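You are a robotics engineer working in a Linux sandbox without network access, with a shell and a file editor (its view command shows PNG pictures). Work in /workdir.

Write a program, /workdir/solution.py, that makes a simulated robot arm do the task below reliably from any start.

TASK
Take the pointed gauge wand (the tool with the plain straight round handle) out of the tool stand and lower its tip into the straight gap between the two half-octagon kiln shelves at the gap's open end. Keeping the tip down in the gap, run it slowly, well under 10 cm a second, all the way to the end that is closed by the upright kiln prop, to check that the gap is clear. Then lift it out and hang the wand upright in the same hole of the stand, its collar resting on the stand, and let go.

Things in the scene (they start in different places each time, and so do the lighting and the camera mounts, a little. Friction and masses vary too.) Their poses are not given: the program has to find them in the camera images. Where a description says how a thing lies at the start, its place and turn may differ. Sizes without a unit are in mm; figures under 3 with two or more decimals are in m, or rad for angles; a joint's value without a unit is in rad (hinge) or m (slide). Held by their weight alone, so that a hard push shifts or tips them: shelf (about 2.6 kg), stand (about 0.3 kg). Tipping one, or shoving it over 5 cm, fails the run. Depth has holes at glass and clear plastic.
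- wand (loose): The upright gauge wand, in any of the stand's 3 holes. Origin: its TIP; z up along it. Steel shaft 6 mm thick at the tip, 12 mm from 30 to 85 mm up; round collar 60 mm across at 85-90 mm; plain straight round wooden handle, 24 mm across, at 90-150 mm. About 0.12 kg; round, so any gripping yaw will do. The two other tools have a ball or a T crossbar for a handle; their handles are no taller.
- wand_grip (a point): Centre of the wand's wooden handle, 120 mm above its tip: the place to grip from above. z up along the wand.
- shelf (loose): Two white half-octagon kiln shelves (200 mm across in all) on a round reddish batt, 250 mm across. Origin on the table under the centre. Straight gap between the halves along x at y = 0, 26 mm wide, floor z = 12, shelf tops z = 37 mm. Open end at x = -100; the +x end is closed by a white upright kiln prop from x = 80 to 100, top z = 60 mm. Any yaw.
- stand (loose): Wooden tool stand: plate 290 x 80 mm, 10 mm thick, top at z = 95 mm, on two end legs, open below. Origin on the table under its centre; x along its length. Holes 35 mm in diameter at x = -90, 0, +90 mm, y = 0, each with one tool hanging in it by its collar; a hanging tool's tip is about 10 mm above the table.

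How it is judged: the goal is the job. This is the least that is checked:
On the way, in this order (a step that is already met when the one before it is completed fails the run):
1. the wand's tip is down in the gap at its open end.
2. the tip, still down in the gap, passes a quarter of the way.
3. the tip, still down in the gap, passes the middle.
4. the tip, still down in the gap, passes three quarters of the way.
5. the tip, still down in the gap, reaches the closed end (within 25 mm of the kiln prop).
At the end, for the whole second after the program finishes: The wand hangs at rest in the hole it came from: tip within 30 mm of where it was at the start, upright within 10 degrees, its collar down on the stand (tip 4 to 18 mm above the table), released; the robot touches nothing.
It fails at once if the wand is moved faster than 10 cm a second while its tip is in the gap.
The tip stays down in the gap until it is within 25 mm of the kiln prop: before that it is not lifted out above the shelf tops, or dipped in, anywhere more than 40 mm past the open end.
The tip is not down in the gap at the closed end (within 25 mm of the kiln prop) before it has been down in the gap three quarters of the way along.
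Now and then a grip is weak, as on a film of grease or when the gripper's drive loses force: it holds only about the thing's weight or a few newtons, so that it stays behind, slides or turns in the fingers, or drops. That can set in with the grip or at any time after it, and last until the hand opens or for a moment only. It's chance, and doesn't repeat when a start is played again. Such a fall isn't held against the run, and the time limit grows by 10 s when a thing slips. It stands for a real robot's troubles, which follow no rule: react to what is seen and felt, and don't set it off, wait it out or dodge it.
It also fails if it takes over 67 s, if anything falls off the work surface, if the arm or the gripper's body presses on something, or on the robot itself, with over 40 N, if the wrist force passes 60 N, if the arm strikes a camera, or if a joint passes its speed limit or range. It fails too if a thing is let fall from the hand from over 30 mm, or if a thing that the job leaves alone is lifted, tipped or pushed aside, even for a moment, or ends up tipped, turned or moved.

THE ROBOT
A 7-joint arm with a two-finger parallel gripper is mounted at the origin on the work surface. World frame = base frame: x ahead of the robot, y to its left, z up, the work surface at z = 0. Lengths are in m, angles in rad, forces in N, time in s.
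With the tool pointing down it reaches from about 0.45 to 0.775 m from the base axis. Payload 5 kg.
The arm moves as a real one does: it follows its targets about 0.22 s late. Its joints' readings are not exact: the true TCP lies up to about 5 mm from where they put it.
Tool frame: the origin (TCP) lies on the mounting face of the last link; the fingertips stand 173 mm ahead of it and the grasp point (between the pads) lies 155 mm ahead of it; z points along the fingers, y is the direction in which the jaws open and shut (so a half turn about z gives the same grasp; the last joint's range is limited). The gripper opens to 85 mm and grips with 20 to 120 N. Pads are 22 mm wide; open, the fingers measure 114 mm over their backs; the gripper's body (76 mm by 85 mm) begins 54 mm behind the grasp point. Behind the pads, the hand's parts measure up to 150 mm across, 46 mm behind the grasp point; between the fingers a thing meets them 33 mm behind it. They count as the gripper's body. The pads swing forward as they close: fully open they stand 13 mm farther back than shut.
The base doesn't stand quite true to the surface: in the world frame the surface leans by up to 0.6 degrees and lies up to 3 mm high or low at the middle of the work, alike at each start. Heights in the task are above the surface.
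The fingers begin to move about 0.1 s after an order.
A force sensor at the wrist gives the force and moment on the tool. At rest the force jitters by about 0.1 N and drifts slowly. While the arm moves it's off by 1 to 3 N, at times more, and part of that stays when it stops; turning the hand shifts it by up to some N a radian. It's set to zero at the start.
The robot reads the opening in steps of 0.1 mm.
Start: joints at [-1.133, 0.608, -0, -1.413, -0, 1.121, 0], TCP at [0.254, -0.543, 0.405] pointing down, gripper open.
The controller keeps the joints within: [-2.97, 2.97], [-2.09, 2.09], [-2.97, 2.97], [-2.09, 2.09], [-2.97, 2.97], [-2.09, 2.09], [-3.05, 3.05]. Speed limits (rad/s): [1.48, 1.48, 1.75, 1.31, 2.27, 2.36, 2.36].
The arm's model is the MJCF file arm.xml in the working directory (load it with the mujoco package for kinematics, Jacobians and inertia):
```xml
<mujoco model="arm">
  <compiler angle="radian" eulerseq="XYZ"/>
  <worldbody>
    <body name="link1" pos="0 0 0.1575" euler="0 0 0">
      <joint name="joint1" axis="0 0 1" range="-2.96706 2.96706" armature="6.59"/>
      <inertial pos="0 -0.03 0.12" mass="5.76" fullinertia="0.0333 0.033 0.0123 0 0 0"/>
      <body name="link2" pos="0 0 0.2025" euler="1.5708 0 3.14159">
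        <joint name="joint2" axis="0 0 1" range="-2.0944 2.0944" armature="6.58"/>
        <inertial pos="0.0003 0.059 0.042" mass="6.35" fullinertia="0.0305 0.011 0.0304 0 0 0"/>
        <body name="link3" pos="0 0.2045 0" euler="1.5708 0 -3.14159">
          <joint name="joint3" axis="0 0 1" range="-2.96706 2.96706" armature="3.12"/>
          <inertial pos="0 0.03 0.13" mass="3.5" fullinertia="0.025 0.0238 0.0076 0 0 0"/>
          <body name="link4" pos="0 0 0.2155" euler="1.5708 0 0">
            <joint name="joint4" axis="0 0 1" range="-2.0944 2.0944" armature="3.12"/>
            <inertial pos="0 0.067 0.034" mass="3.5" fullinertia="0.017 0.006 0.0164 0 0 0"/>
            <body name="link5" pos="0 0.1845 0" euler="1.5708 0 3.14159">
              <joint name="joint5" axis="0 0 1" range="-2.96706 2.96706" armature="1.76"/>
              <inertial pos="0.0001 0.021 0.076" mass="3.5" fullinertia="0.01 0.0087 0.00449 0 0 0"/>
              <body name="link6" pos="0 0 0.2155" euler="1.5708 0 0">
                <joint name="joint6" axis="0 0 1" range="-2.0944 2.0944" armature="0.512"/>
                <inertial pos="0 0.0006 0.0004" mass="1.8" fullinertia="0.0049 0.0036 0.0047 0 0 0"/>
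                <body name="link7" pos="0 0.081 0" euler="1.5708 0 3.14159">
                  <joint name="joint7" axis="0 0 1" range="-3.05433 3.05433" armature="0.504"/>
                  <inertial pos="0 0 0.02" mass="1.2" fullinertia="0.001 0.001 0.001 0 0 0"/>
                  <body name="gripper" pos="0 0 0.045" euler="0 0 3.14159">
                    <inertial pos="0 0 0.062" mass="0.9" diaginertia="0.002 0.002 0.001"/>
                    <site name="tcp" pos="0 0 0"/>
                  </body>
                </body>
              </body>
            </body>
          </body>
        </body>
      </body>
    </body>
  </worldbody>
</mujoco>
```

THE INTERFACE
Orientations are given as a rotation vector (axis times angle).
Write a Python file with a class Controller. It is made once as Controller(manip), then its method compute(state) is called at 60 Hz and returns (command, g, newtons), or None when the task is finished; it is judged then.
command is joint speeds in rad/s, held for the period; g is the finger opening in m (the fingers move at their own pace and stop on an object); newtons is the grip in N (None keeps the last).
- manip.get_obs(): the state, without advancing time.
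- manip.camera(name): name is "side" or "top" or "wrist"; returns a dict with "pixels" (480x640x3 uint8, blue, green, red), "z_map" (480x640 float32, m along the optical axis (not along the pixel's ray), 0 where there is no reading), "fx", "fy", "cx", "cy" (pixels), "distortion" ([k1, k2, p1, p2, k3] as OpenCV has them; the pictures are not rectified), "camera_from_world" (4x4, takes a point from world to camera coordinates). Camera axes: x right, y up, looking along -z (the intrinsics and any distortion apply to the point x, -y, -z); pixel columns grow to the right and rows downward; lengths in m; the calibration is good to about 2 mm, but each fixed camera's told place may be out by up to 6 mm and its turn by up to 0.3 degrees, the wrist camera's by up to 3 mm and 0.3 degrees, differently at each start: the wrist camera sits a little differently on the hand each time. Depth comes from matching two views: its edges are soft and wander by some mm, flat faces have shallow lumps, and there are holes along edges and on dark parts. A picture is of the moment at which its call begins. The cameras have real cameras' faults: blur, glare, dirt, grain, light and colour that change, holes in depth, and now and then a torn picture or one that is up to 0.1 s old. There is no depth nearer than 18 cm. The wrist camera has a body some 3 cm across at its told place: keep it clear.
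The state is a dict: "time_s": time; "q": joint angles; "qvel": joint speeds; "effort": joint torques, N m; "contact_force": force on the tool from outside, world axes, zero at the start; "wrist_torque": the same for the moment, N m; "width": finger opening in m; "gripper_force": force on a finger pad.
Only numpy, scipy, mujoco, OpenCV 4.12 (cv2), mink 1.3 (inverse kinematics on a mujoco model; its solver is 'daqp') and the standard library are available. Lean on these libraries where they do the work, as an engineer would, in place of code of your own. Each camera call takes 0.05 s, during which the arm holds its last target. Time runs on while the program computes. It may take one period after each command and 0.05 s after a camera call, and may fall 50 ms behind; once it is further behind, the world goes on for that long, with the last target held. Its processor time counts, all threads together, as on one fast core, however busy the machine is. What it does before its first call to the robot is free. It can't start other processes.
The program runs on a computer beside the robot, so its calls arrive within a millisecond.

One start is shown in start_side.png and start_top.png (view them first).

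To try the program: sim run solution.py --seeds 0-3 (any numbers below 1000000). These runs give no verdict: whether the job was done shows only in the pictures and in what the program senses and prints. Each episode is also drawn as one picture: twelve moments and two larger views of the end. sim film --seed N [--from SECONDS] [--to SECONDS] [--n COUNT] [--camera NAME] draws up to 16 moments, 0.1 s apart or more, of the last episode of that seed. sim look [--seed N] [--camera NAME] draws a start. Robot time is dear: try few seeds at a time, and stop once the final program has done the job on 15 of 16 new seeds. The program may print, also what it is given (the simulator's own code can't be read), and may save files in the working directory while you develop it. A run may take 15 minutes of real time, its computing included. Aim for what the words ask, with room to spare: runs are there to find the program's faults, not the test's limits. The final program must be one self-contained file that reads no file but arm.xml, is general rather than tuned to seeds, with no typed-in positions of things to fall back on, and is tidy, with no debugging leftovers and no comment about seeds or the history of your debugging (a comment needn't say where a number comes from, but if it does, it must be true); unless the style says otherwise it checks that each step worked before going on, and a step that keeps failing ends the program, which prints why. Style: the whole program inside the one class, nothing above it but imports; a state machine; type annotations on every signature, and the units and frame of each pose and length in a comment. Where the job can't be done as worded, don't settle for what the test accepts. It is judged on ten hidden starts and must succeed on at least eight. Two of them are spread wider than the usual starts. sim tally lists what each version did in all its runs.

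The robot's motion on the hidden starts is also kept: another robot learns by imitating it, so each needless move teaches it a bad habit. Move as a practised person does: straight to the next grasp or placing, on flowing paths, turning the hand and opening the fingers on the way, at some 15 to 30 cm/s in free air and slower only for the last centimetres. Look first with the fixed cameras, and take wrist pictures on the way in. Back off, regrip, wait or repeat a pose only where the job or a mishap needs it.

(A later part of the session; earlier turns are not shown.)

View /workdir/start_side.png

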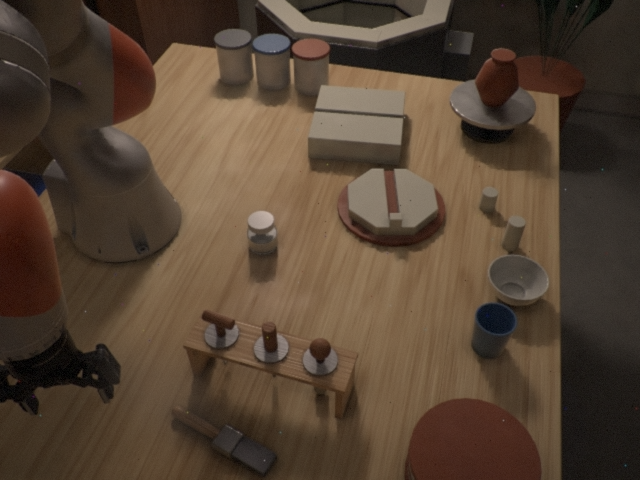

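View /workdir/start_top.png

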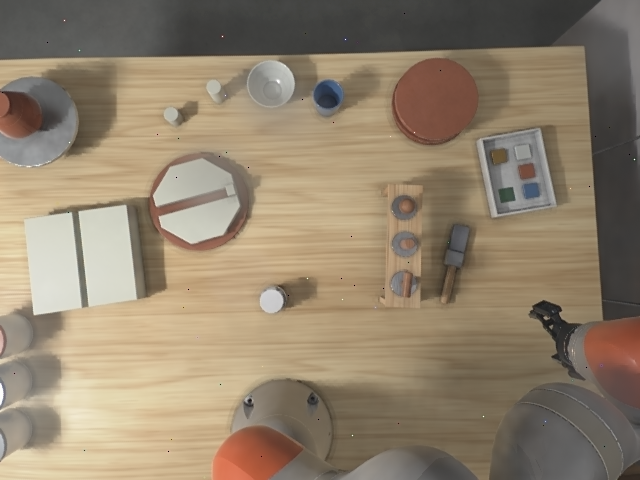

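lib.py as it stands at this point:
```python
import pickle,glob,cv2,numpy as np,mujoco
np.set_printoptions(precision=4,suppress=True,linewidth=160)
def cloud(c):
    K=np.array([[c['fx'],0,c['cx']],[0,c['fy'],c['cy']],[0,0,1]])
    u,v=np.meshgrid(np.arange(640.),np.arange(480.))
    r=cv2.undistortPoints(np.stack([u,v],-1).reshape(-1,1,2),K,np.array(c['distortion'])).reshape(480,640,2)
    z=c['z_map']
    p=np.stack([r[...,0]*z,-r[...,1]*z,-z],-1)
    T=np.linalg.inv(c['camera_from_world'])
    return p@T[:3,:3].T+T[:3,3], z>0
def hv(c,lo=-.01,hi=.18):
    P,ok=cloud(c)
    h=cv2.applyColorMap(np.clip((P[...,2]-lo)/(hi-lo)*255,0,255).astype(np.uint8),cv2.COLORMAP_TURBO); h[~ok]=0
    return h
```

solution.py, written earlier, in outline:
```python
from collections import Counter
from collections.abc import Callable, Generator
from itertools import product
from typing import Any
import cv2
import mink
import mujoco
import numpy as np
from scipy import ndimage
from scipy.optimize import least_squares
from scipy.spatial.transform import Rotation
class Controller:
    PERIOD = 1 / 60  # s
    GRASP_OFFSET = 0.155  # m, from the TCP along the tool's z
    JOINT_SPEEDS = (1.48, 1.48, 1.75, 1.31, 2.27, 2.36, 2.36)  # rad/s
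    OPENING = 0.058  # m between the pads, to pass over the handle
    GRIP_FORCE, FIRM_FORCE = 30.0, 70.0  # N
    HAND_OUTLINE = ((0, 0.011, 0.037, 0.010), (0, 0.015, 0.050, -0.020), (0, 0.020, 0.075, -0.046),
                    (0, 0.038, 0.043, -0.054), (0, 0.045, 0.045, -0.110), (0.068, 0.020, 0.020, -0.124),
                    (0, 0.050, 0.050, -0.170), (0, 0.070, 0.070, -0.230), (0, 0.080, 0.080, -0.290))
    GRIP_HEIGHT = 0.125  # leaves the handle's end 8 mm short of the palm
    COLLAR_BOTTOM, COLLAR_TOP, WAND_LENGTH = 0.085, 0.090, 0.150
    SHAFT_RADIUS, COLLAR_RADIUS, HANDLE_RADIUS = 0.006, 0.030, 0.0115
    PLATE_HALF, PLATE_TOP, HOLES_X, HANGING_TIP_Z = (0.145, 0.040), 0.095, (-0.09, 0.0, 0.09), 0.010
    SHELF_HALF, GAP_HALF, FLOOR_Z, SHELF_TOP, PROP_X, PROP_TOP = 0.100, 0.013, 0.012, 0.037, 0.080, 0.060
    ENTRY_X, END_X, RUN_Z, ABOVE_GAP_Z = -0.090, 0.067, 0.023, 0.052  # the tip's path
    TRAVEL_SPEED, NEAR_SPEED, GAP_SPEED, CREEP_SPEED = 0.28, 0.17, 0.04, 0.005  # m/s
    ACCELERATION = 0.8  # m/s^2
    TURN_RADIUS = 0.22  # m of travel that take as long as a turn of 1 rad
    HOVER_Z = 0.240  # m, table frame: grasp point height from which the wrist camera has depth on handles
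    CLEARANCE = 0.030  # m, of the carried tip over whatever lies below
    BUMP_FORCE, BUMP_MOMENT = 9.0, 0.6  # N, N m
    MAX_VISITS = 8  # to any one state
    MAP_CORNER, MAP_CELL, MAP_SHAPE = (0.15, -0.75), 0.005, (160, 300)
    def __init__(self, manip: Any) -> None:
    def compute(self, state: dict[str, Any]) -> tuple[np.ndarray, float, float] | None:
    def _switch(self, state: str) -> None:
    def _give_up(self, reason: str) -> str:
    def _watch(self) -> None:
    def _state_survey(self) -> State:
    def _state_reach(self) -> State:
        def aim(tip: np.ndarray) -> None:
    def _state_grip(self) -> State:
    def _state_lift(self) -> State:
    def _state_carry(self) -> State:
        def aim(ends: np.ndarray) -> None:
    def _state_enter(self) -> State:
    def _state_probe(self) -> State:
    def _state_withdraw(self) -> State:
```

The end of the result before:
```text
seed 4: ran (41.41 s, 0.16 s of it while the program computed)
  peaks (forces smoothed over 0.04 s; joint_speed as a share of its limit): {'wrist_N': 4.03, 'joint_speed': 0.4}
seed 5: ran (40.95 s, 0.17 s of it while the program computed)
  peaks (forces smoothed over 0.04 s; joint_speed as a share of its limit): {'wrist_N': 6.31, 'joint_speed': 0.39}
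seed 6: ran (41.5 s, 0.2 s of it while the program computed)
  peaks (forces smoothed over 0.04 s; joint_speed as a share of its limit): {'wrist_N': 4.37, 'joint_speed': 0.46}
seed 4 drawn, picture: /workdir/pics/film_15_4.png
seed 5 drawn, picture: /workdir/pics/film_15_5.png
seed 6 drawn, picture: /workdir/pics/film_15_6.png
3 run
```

```bash
cd /workdir; cat > t4.py <<'E'
from lib import *
import solution,time,sys
C=solution.Controller
m=mujoco.MjModel.from_xml_path('arm.xml');dd=mujoco.MjData(m)
def camH(st,p):
    dd.qpos[:]=st['q'];mujoco.mj_kinematics(m,dd);T=np.eye(4);T[:3,:3]=dd.site_xmat[0].reshape(3,3);T[:3,3]=dd.site_xpos[0]+.155*T[:3,2];return p['camera_from_world']@T
sets=[]
for f in sorted(glob.glob('data/hold*')):
    _,o=pickle.load(open(f,'rb'));sets.append((camH(o[0][2],o[0][3]),np.zeros(4),[(h,p) for h,t,st,p in o]))
for f in sorted(glob.glob('data/proto*')):
    _,pics=pickle.load(open(f,'rb'));W=[p for p in pics if p[1]=='wrist' and p[0] in('closed','lift','carry','over','lower','run','back')]
    sets.append((camH(W[0][2],W[0][3]),np.array([-.0015,0,-.005,0]),[(np.array([-.0015,0,-.005,0]),w[3]) for w in W]))
def pix(T,p,holds,r,h,b):
    x,y=r*np.cos(b),r*np.sin(b);z=.125-h;c,s=np.cos(holds[:,3:]),np.sin(holds[:,3:])
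    P=np.stack(np.broadcast_arrays(c*x+s*z,y,c*z-s*x),-1)+holds[:,None,:3];P=P@T[:3,:3].T+T[:3,3]
    return P[...,:2]/P[...,2:]*[-p['fx'],p['fy']]+[p['cx'],p['cy']]
if __name__=='__main__':
  rows=[]
  for T,h0,L in sets[:3]:
    r=[];r2=[]
    for h,p in L[2::3]:
        I=p['pixels'].astype(np.float32);red=(I[...,2]-I[...,0])/(I[...,2]+I[...,0]+20)
        a=(np.sqrt(I/255)*255).astype(np.uint8);b=cv2.cvtColor(np.clip(red*400+60,0,255).astype(np.uint8),cv2.COLOR_GRAY2BGR);b[(p['z_map']>.215)]//=np.array([1,3,3],np.uint8)
        a,b=[cv2.resize(k[200:440,235:415],None,fx=1.5,fy=1.5,interpolation=cv2.INTER_CUBIC) for k in(a,b)]
        for rr,hh,bb in((.0293,.089,np.r_[-5:6]),(.0115,.09,np.r_[-4:5]),(.011,.15,np.r_[0:24])):
            for u in pix(T,p,h[None],rr,hh,bb*np.pi/12)[0]: cv2.circle(a,(int((u[0]-234.5)*1.5),int((u[1]-199.5)*1.5)),1,(0,255,0),-1)
        r.append(a);r2.append(b)
    rows+=[np.hstack(r),np.hstack(r2)]
  cv2.imwrite('m.png',np.vstack(rows))
E
python t4.py
```

View /workdir/m.png

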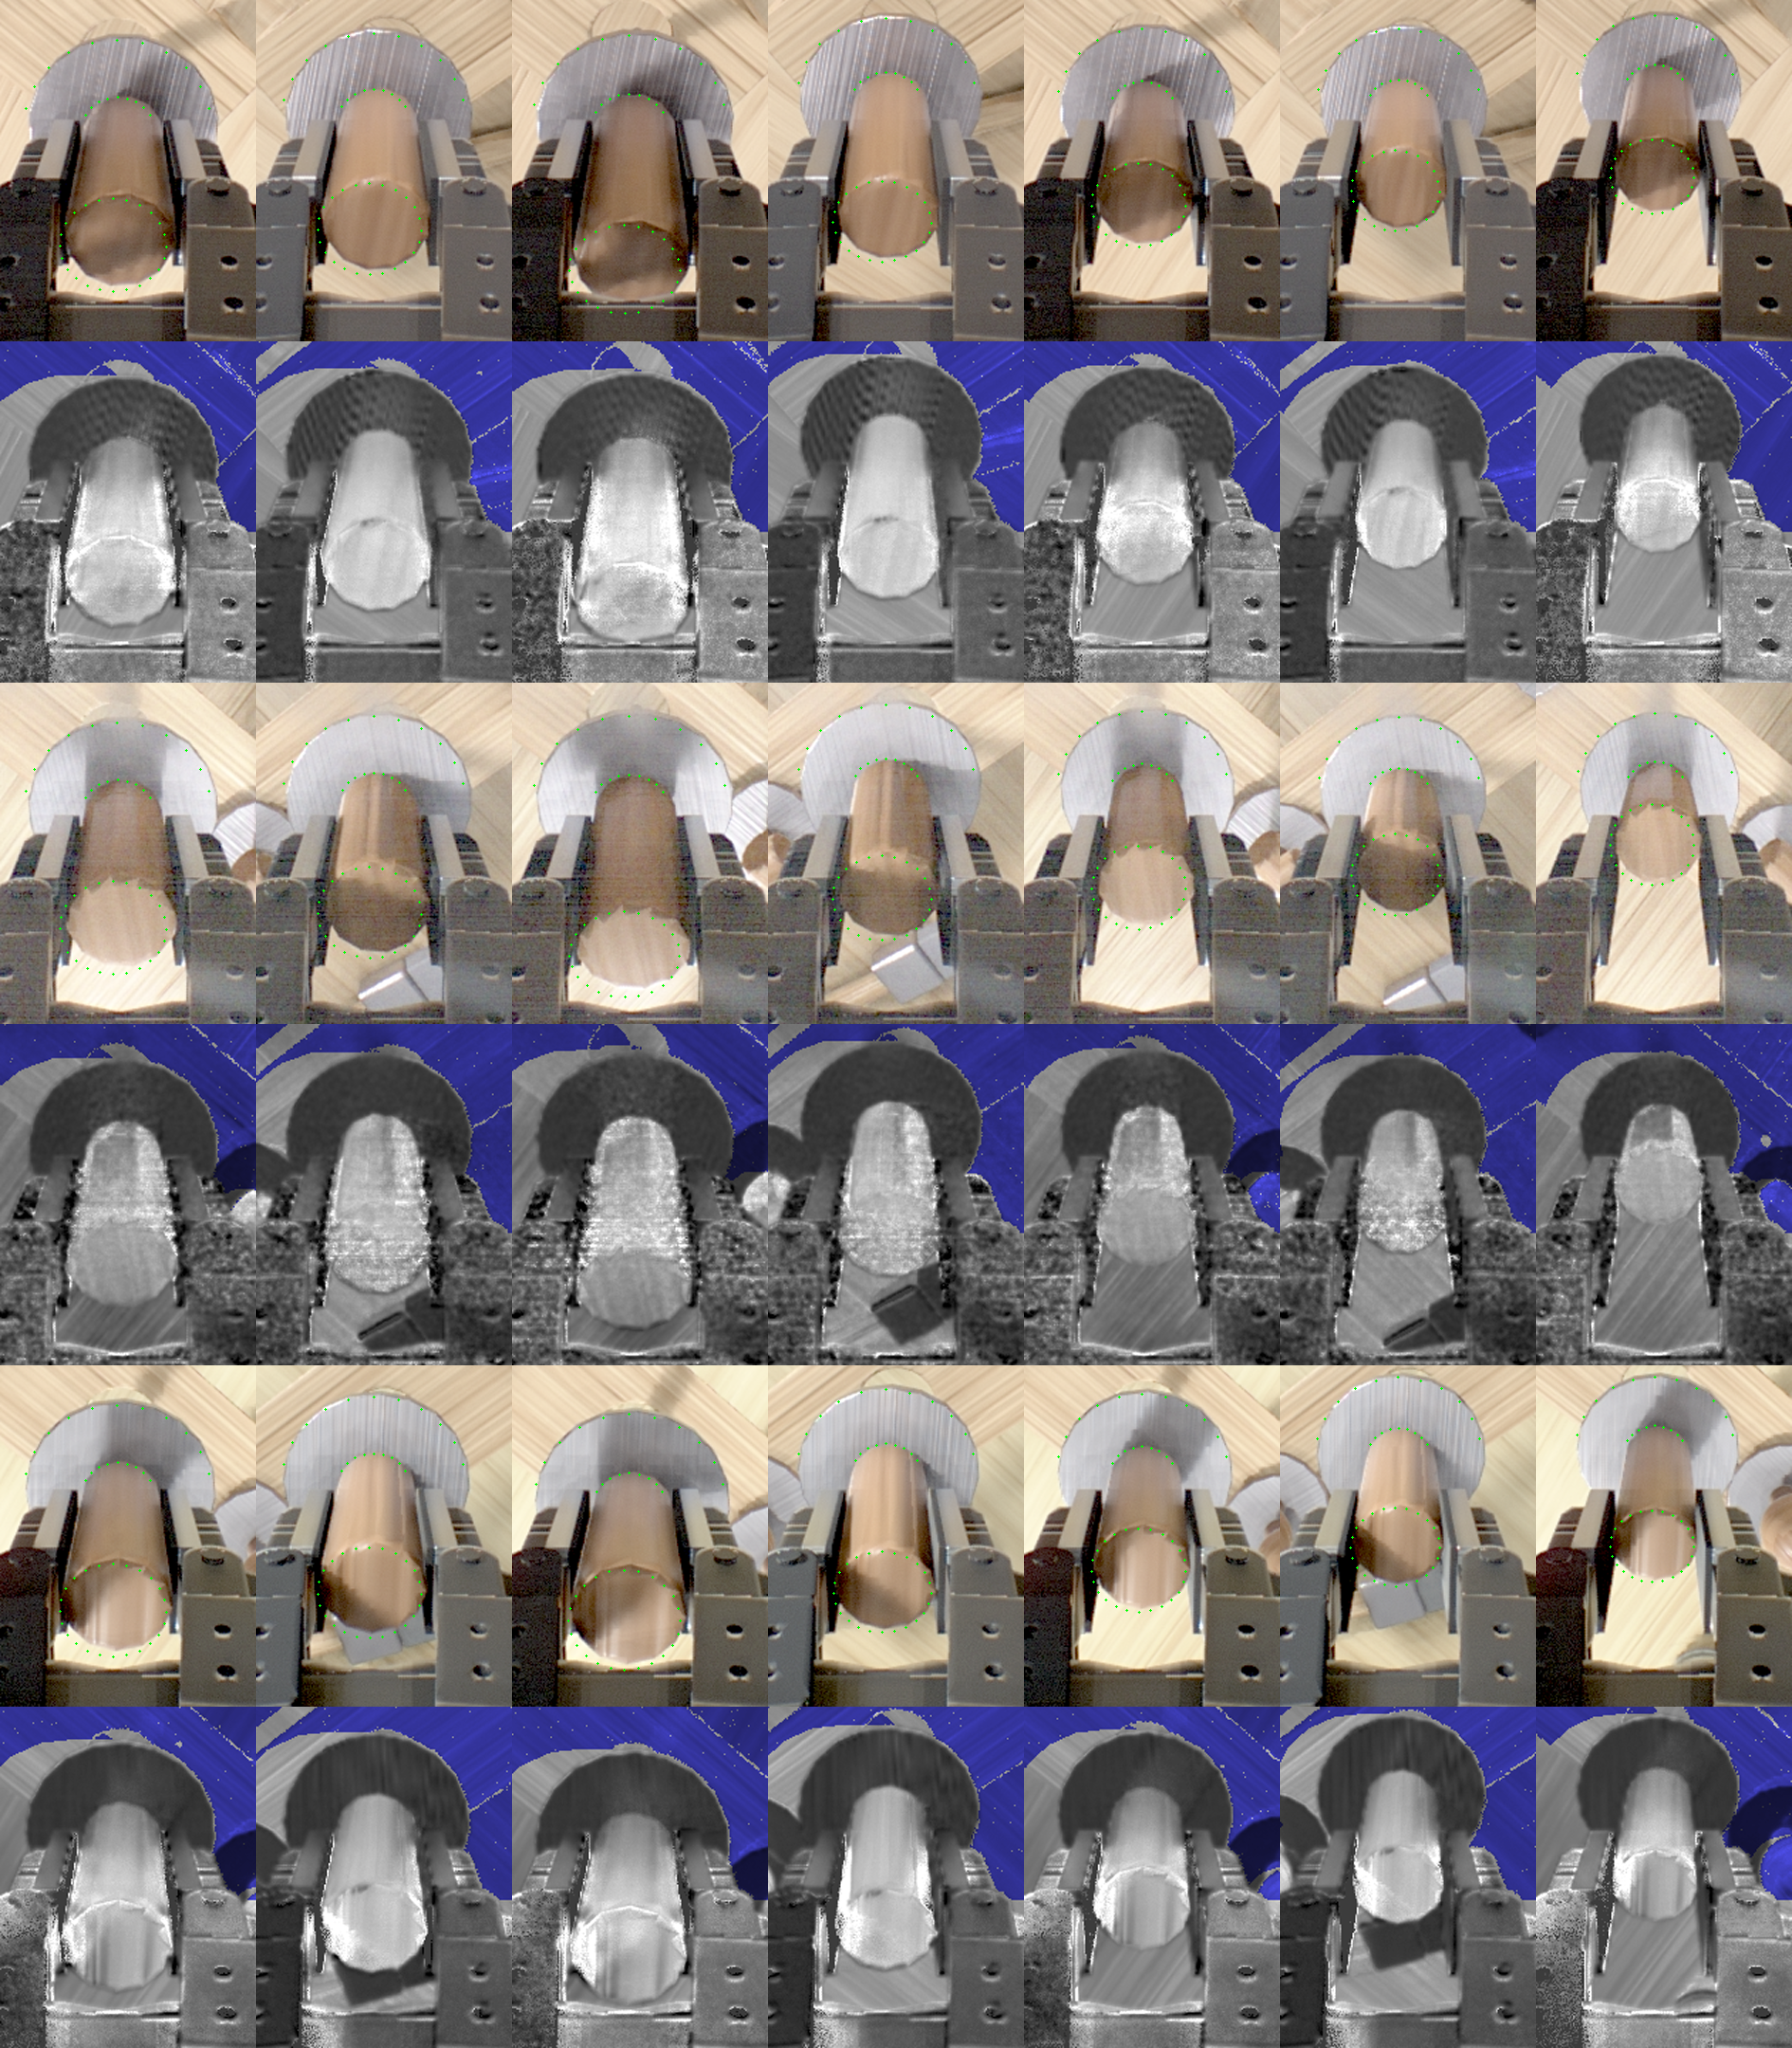

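```bash
cd /workdir; cat > t5.py <<'E'
from t4 import *
# channel, sign, radius, height, bearings(deg)
CUES=[(0,1,.0295,.089,range(-80,81,10)),(2,1,.0302,.087,range(0,81,10)),(0,-1,.0115,.09,range(-60,61,15)),(0,-1,.0112,.148,range(130,231,10)),(1,1,.0112,.148,range(130,231,20))]
def grads(p,sig):
    I=cv2.GaussianBlur(p['pixels'][170:470,200:450].astype(np.float32),(0,0),.8);z=p['z_map'][170:470,200:450]
    red=(I[...,2]-I[...,0])/(I[...,2]+I[...,0]+20)
    ch=np.dstack([red*KR,np.log(I[...,1]+20)*KB,cv2.medianBlur((z>.215).astype(np.float32),3)*KD])
    ch=cv2.GaussianBlur(ch,(0,0),sig)
    return cv2.Sobel(ch,-1,1,0,scale=1/8),cv2.Sobel(ch,-1,0,1,scale=1/8)
KR,KB,KD=30,8,4
def score(T,p,G,H):
    c,sg,r,h,b=np.array([(c,sg,r,h,np.radians(b)) for c,sg,r,h,B in CUES for b in B]).T
    u=pix(T,p,H,r,h,b);i=(np.rint(u[...,1]-170).astype(int).clip(0,299)*250+np.rint(u[...,0]-200).astype(int).clip(0,249))*3+c.astype(int)
    return np.tanh(sg*(G[0].ravel()[i]*np.sin(b)-G[1].ravel()[i]*np.cos(b))).mean(1)
def match(T,p,start,span):
    step=np.array([.002,.0015,.0015,.025])*(span>0);G=grads(p,1.5)
    for k in range(4):
        O=np.stack(np.meshgrid(*[np.arange(-s,s+1e-9,d) if d else [0.] for s,d in zip(span,step)]),-1).reshape(-1,4);H=start+O
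        if k==0: H[:,0]+=(O[:,2]+.015*(span[3]>0))*H[:,3]
        S=score(T,p,G,H);start=H[S.argmax()];span,step=step,step/2
    return start,S.max(),G
tip=lambda h:h[:3]+.125*np.array([np.sin(h[3]),0,np.cos(h[3])])
E=[]
for T,h0,L in sets:
    b,s0,_=match(T,L[0][1],h0,np.array([.004,.006,.003,0]));b=b-h0;print('bias',(b*1e3).round(1),round(s0,2))
    for h,p in L[1:]:
        t=time.process_time();e,s,G=match(T,p,b+[0,0,.015,0],np.array([.004,0,.024,.25]));t=time.process_time()-t
        sn=score(T,p,G,(b+h0)[None])[0];st=score(T,p,G,(b+h)[None])[0];e=e-b;E.append(tip(e)-tip(h))
        print((h*1e3).round(0),'tip err',(E[-1]*1e3).round(1),'best %.2f true %.2f nominal %.2f t %.3f'%(s,st,sn,t))
print(np.std(E,0),np.abs(E).max(0))
E
OMP_NUM_THREADS=1 python t5.py
```

```text
bias [0.2 1.3 0.9 0. ] 0.7
[0. 0. 0. 0.] tip err [0.1 0.  0.4] best 0.68 true 0.68 nominal 0.68 t 0.031
[0. 0. 0. 0.] tip err [-1.1  0.  -1.9] best 0.70 true 0.70 nominal 0.70 t 0.031
[1. 0. 4. 0.] tip err [-3.7  0.  -6.3] best 0.68 true 0.66 nominal 0.18 t 0.028
[1. 0. 4. 0.] tip err [-3.   0.  -4.1] best 0.67 true 0.65 nominal 0.20 t 0.031
[1. 0. 4. 0.] tip err [-3.7  0.  -6.3] best 0.74 true 0.70 nominal 0.23 t 0.036
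[-0.  0. -5. 90.] tip err [-6.9  0.  -3.1] best 0.66 true 0.54 nominal 0.23 t 0.031
[-0.  0. -5. 90.] tip err [-6.9  0.  -3.1] best 0.65 true 0.53 nominal 0.23 t 0.027
[-0.  0. -5. 90.] tip err [-7.   0.  -3.5] best 0.63 true 0.56 nominal 0.23 t 0.029
[  2.   0.  10. 102.] tip err [-3.2  0.  -3.6] best 0.70 true 0.65 nominal 0.10 t 0.027
[  2.   0.  10. 102.] tip err [-3.2  0.  -3.6] best 0.70 true 0.66 nominal 0.11 t 0.029
[  2.   0.  10. 102.] tip err [-4.3  0.  -5.7] best 0.77 true 0.72 nominal 0.10 t 0.029
[-0.  0. 16.  0.] tip err [-4.5  0.  -6.9] best 0.69 true 0.67 nominal 0.10 t 0.027
[-0.  0. 16.  0.] tip err [-5.2  0.  -9.3] best 0.73 true 0.69 nominal 0.14 t 0.028
[-0.  0. 16.  0.] tip err [-2.2  0.  -3.5] best 0.71 true 0.67 nominal 0.16 t 0.027
[ -1.   0.  24. -23.] tip err [-0.9  0.  -2.3] best 0.68 true 0.67 nominal 0.10 t 0.028
[ -1.   0.  24. -23.] tip err [-2.8  0.  -5.1] best 0.82 true 0.80 nominal 0.15 t 0.027
[ -1.   0.  24. -23.] tip err [ 1.6  0.  -1.5] best 0.78 true 0.73 nominal 0.18 t 0.026
[-0.  0. 32. 41.] tip err [-2.8  0.  -4.7] best 0.69 true 0.67 nominal 0.10 t 0.030
[-0.  0. 32. 41.] tip err [-1.3  0.  -2.1] best 0.81 true 0.79 nominal 0.11 t 0.031
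[-0.  0. 32. 41.] tip err [-2.6  0.  -4.1] best 0.71 true 0.69 nominal 0.11 t 0.033
bias [0.  2.1 1.5 0. ] 0.51
[0. 0. 0. 0.] tip err [-2.1  0.  -1.9] best 0.55 true 0.53 nominal 0.53 t 0.031
[0. 0. 0. 0.] tip err [-0.   0.   0.2] best 0.63 true 0.63 nominal 0.63 t 0.026
[1. 0. 4. 0.] tip err [-2.4  0.  -2.7] best 0.49 true 0.47 nominal 0.27 t 0.025
[1. 0. 4. 0.] tip err [-4.9  0.  -6.3] best 0.58 true 0.55 nominal 0.21 t 0.027
[1. 0. 4. 0.] tip err [-0.2  0.  -0.1] best 0.68 true 0.67 nominal 0.32 t 0.031
[  0.   0.  -5. 116.] tip err [-4.5  0.  -2.8] best 0.58 true 0.55 nominal 0.17 t 0.027
[  0.   0.  -5. 116.] tip err [-5.3  0.  -2.6] best 0.54 true 0.50 nominal 0.16 t 0.028
[  0.   0.  -5. 116.] tip err [-2.   0.  -0.4] best 0.65 true 0.64 nominal 0.19 t 0.029
[ 2.  0. 10. 50.] tip err [-4.2  0.  -5. ] best 0.54 true 0.51 nominal 0.06 t 0.027
[ 2.  0. 10. 50.] tip err [-4.   0.  -4.2] best 0.55 true 0.51 nominal 0.12 t 0.028
[ 2.  0. 10. 50.] tip err [-2.7  0.  -2.6] best 0.69 true 0.65 nominal 0.08 t 0.027
[ 0.  0. 16. -0.] tip err [-4.1  0.  -4.2] best 0.48 true 0.46 nominal 0.12 t 0.028
[ 0.  0. 16. -0.] tip err [-2.4  0.  -3.5] best 0.68 true 0.66 nominal 0.17 t 0.028
[ 0.  0. 16. -0.] tip err [-2.   0.  -3.1] best 0.62 true 0.61 nominal 0.11 t 0.027
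[ -2.   0.  24. -53.] tip err [-2.8  0.  -5.6] best 0.55 true 0.54 nominal 0.17 t 0.027
[ -2.   0.  24. -53.] tip err [-0.6  0.  -1.2] best 0.71 true 0.68 nominal 0.24 t 0.028
[ -2.   0.  24. -53.] tip err [-1.   0.  -1.8] best 0.72 true 0.71 nominal 0.21 t 0.027
[   0.    0.   32. -130.] tip err [-0.9  0.  -1.8] best 0.57 true 0.54 nominal 0.12 t 0.028
[   0.    0.   32. -130.] tip err [-1.6  0.  -2.3] best 0.69 true 0.66 nominal 0.23 t 0.027
[   0.    0.   32. -130.] tip err [-1.1  0.  -0.8] best 0.63 true 0.61 nominal 0.17 t 0.027
bias [0.  0.7 1.7 0. ] 0.67
[0. 0. 0. 0.] tip err [-3.6  0.  -5.2] best 0.71 true 0.70 nominal 0.70 t 0.037
[0. 0. 0. 0.] tip err [-0.   0.  -1.5] best 0.64 true 0.63 nominal 0.63 t 0.027
[ 2.  0.  4. -0.] tip err [-2.   0.  -3.5] best 0.66 true 0.64 nominal 0.19 t 0.025
[ 2.  0.  4. -0.] tip err [-1.   0.  -2.9] best 0.71 true 0.69 nominal 0.10 t 0.026
[ 2.  0.  4. -0.] tip err [ 0.9  0.  -1.8] best 0.81 true 0.76 nominal 0.16 t 0.025
[ -0.   0.  -5. -50.] tip err [-1.3  0.  -2.1] best 0.68 true 0.66 nominal 0.13 t 0.029
[ -0.   0.  -5. -50.] tip err [-2.5  0.  -5.1] best 0.72 true 0.70 nominal 0.14 t 0.027
[ -0.   0.  -5. -50.] tip err [-0.6  0.  -2.2] best 0.65 true 0.64 nominal 0.20 t 0.028
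[ 0.  0. 10. 90.] tip err [-6.1  0.  -7.1] best 0.68 true 0.60 nominal 0.10 t 0.029
[ 0.  0. 10. 90.] tip err [-7.2  0.  -6.9] best 0.64 true 0.58 nominal 0.08 t 0.029
[ 0.  0. 10. 90.] tip err [ 0.9  0.  -0.4] best 0.76 true 0.67 nominal 0.12 t 0.029
[-0.  0. 16.  0.] tip err [-3.1  0.  -6. ] best 0.67 true 0.65 nominal 0.14 t 0.031
[-0.  0. 16.  0.] tip err [-3.3  0.  -6.4] best 0.78 true 0.75 nominal 0.16 t 0.030
[-0.  0. 16.  0.] tip err [-1.8  0.  -4.2] best 0.64 true 0.61 nominal 0.16 t 0.028
[ 3.  0. 24. 40.] tip err [-1.6  0.  -3.7] best 0.68 true 0.62 nominal -0.01 t 0.029
[ 3.  0. 24. 40.] tip err [-1.3  0.  -4.4] best 0.84 true 0.78 nominal 0.10 t 0.030
[ 3.  0. 24. 40.] tip err [-1.3  0.  -4.4] best 0.81 true 0.73 nominal 0.12 t 0.033
[-0.  0. 32. 90.] tip err [-6.9  0.  -9.2] best 0.58 true 0.53 nominal 0.13 t 0.028
[-0.  0. 32. 90.] tip err [-0.2  0.  -2.3] best 0.79 true 0.73 nominal 0.11 t 0.028
[-0.  0. 32. 90.] tip err [-1.8  0.  -2. ] best 0.63 true 0.57 nominal 0.08 t 0.031
bias [-1.   0.9  2.4  0. ] 0.57
[-2.  0. -5.  0.] tip err [-3.4  0.  -3.8] best 0.57 true 0.55 nominal 0.55 t 0.028
[-2.  0. -5.  0.] tip err [-2.1  0.  -1.6] best 0.69 true 0.68 nominal 0.68 t 0.031
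[-2.  0. -5.  0.] tip err [-2.1  0.  -1.6] best 0.70 true 0.69 nominal 0.69 t 0.027
[-2.  0. -5.  0.] tip err [-4.6  0.  -4. ] best 0.70 true 0.69 nominal 0.69 t 0.032
[-2.  0. -5.  0.] tip err [-0.6  0.  -0.3] best 0.70 true 0.70 nominal 0.70 t 0.028
[-2.  0. -5.  0.] tip err [-2.1  0.  -1.6] best 0.66 true 0.66 nominal 0.66 t 0.032
[-2.  0. -5.  0.] tip err [-1.3  0.  -0.4] best 0.61 true 0.60 nominal 0.60 t 0.031
[-2.  0. -5.  0.] tip err [-0.5  0.  -0.3] best 0.63 true 0.62 nominal 0.62 t 0.029
[-2.  0. -5.  0.] tip err [-1.4  0.  -1.4] best 0.68 true 0.67 nominal 0.67 t 0.029
[-2.  0. -5.  0.] tip err [-3.   0.  -3.7] best 0.65 true 0.63 nominal 0.63 t 0.032
[-2.  0. -5.  0.] tip err [-3.   0.  -3.7] best 0.65 true 0.63 nominal 0.63 t 0.031
[-2.  0. -5.  0.] tip err [-3.   0.  -3.7] best 0.61 true 0.60 nominal 0.60 t 0.029
[-2.  0. -5.  0.] tip err [-0.6  0.  -0.3] best 0.69 true 0.69 nominal 0.69 t 0.030
bias [-0.8  1.3  1.5  0. ] 0.42
[-2.  0. -5.  0.] tip err [-2.2  0.  -2.7] best 0.54 true 0.53 nominal 0.53 t 0.029
[-2.  0. -5.  0.] tip err [-4.5  0.  -3.1] best 0.55 true 0.54 nominal 0.54 t 0.029
[-2.  0. -5.  0.] tip err [-1.3  0.  -0.6] best 0.70 true 0.69 nominal 0.69 t 0.029
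[-2.  0. -5.  0.] tip err [-2.8  0.  -1.6] best 0.57 true 0.55 nominal 0.55 t 0.027
[-2.  0. -5.  0.] tip err [-2.8  0.  -1.6] best 0.51 true 0.49 nominal 0.49 t 0.028
[-2.  0. -5.  0.] tip err [-4.5  0.  -3.1] best 0.54 true 0.51 nominal 0.51 t 0.029
[-2.  0. -5.  0.] tip err [-2.8  0.  -1.6] best 0.61 true 0.58 nominal 0.58 t 0.034
[-2.  0. -5.  0.] tip err [-3.3  0.  -2.8] best 0.65 true 0.61 nominal 0.61 t 0.034
[-2.  0. -5.  0.] tip err [-1.6  0.  -1.4] best 0.69 true 0.66 nominal 0.66 t 0.034
[-2.  0. -5.  0.] tip err [-2.1  0.  -1.4] best 0.64 true 0.61 nominal 0.61 t 0.032
[-2.  0. -5.  0.] tip err [-3.3  0.  -2.8] best 0.62 true 0.59 nominal 0.59 t 0.029
[-2.  0. -5.  0.] tip err [-3.2  0.  -2.4] best 0.54 true 0.50 nominal 0.50 t 0.036
[-2.  0. -5.  0.] tip err [-2.8  0.  -1.6] best 0.69 true 0.67 nominal 0.67 t 0.029
bias [-0.5  1.7  0.7  0. ] 0.64
[-2.  0. -5.  0.] tip err [-4.8  0.  -3.8] best 0.65 true 0.64 nominal 0.64 t 0.034
[-2.  0. -5.  0.] tip err [-3.   0.  -1.4] best 0.65 true 0.63 nominal 0.63 t 0.035
[-2.  0. -5.  0.] tip err [-3.2  0.  -1.8] best 0.71 true 0.67 nominal 0.67 t 0.026
[-2.  0. -5.  0.] tip err [-3.7  0.  -2.2] best 0.63 true 0.60 nominal 0.60 t 0.028
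[-2.  0. -5.  0.] tip err [-4.6  0.  -2.7] best 0.61 true 0.56 nominal 0.56 t 0.026
[-2.  0. -5.  0.] tip err [-4.9  0.  -1.9] best 0.54 true 0.49 nominal 0.49 t 0.031
[-2.  0. -5.  0.] tip err [-4.7  0.  -3.3] best 0.66 true 0.60 nominal 0.60 t 0.032
[-2.  0. -5.  0.] tip err [-4.5  0.  -3.1] best 0.70 true 0.65 nominal 0.65 t 0.027
[-2.  0. -5.  0.] tip err [-4.2  0.  -2.3] best 0.72 true 0.65 nominal 0.65 t 0.031
[-2.  0. -5.  0.] tip err [-4.1  0.  -2.8] best 0.61 true 0.57 nominal 0.57 t 0.029
[-2.  0. -5.  0.] tip err [-4.9  0.  -4.2] best 0.62 true 0.61 nominal 0.61 t 0.029
[-2.  0. -5.  0.] tip err [-4.9  0.  -4.2] best 0.62 true 0.61 nominal 0.61 t 0.033
[-2.  0. -5.  0.] tip err [-2.4  0.  -0.5] best 0.61 true 0.57 nominal 0.57 t 0.037
bias [-1.  -1.5  2.1  0. ] 0.66
[-2.  0. -5.  0.] tip err [-3.4  0.  -2.4] best 0.69 true 0.68 nominal 0.68 t 0.036
[-2.  0. -5.  0.] tip err [-2.6  0.  -2.2] best 0.80 true 0.79 nominal 0.79 t 0.040
[-2.  0. -5.  0.] tip err [-1.4  0.  -1.4] best 0.83 true 0.83 nominal 0.83 t 0.034
[-2.  0. -5.  0.] tip err [-3.   0.  -2.6] best 0.74 true 0.74 nominal 0.74 t 0.036
[-2.  0. -5.  0.] tip err [-1.1  0.  -0.6] best 0.66 true 0.66 nominal 0.66 t 0.029
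[-2.  0. -5.  0.] tip err [-1.8  0.  -1.4] best 0.72 true 0.71 nominal 0.71 t 0.035
[-2.  0. -5.  0.] tip err [-1.4  0.  -1.4] best 0.77 true 0.77 nominal 0.77 t 0.032
[-2.  0. -5.  0.] tip err [-1.4  0.  -1. ] best 0.84 true 0.84 nominal 0.84 t 0.034
[-2.  0. -5.  0.] tip err [-2.4  0.  -2.8] best 0.75 true 0.75 nominal 0.75 t 0.036
[-2.  0. -5.  0.] tip err [-0.3  0.  -0.6] best 0.70 true 0.70 nominal 0.70 t 0.031
[-2.  0. -5.  0.] tip err [-2.7  0.  -2.8] best 0.69 true 0.68 nominal 0.68 t 0.037
[-2.  0. -5.  0.] tip err [-2.6  0.  -2.2] best 0.67 true 0.65 nominal 0.65 t 0.031
[-2.  0. -5.  0.] tip err [-2.7  0.  -2.6] best 0.79 true 0.78 nominal 0.78 t 0.034
[0.0017 0.     0.0019] [0.0072 0.     0.0093]
```

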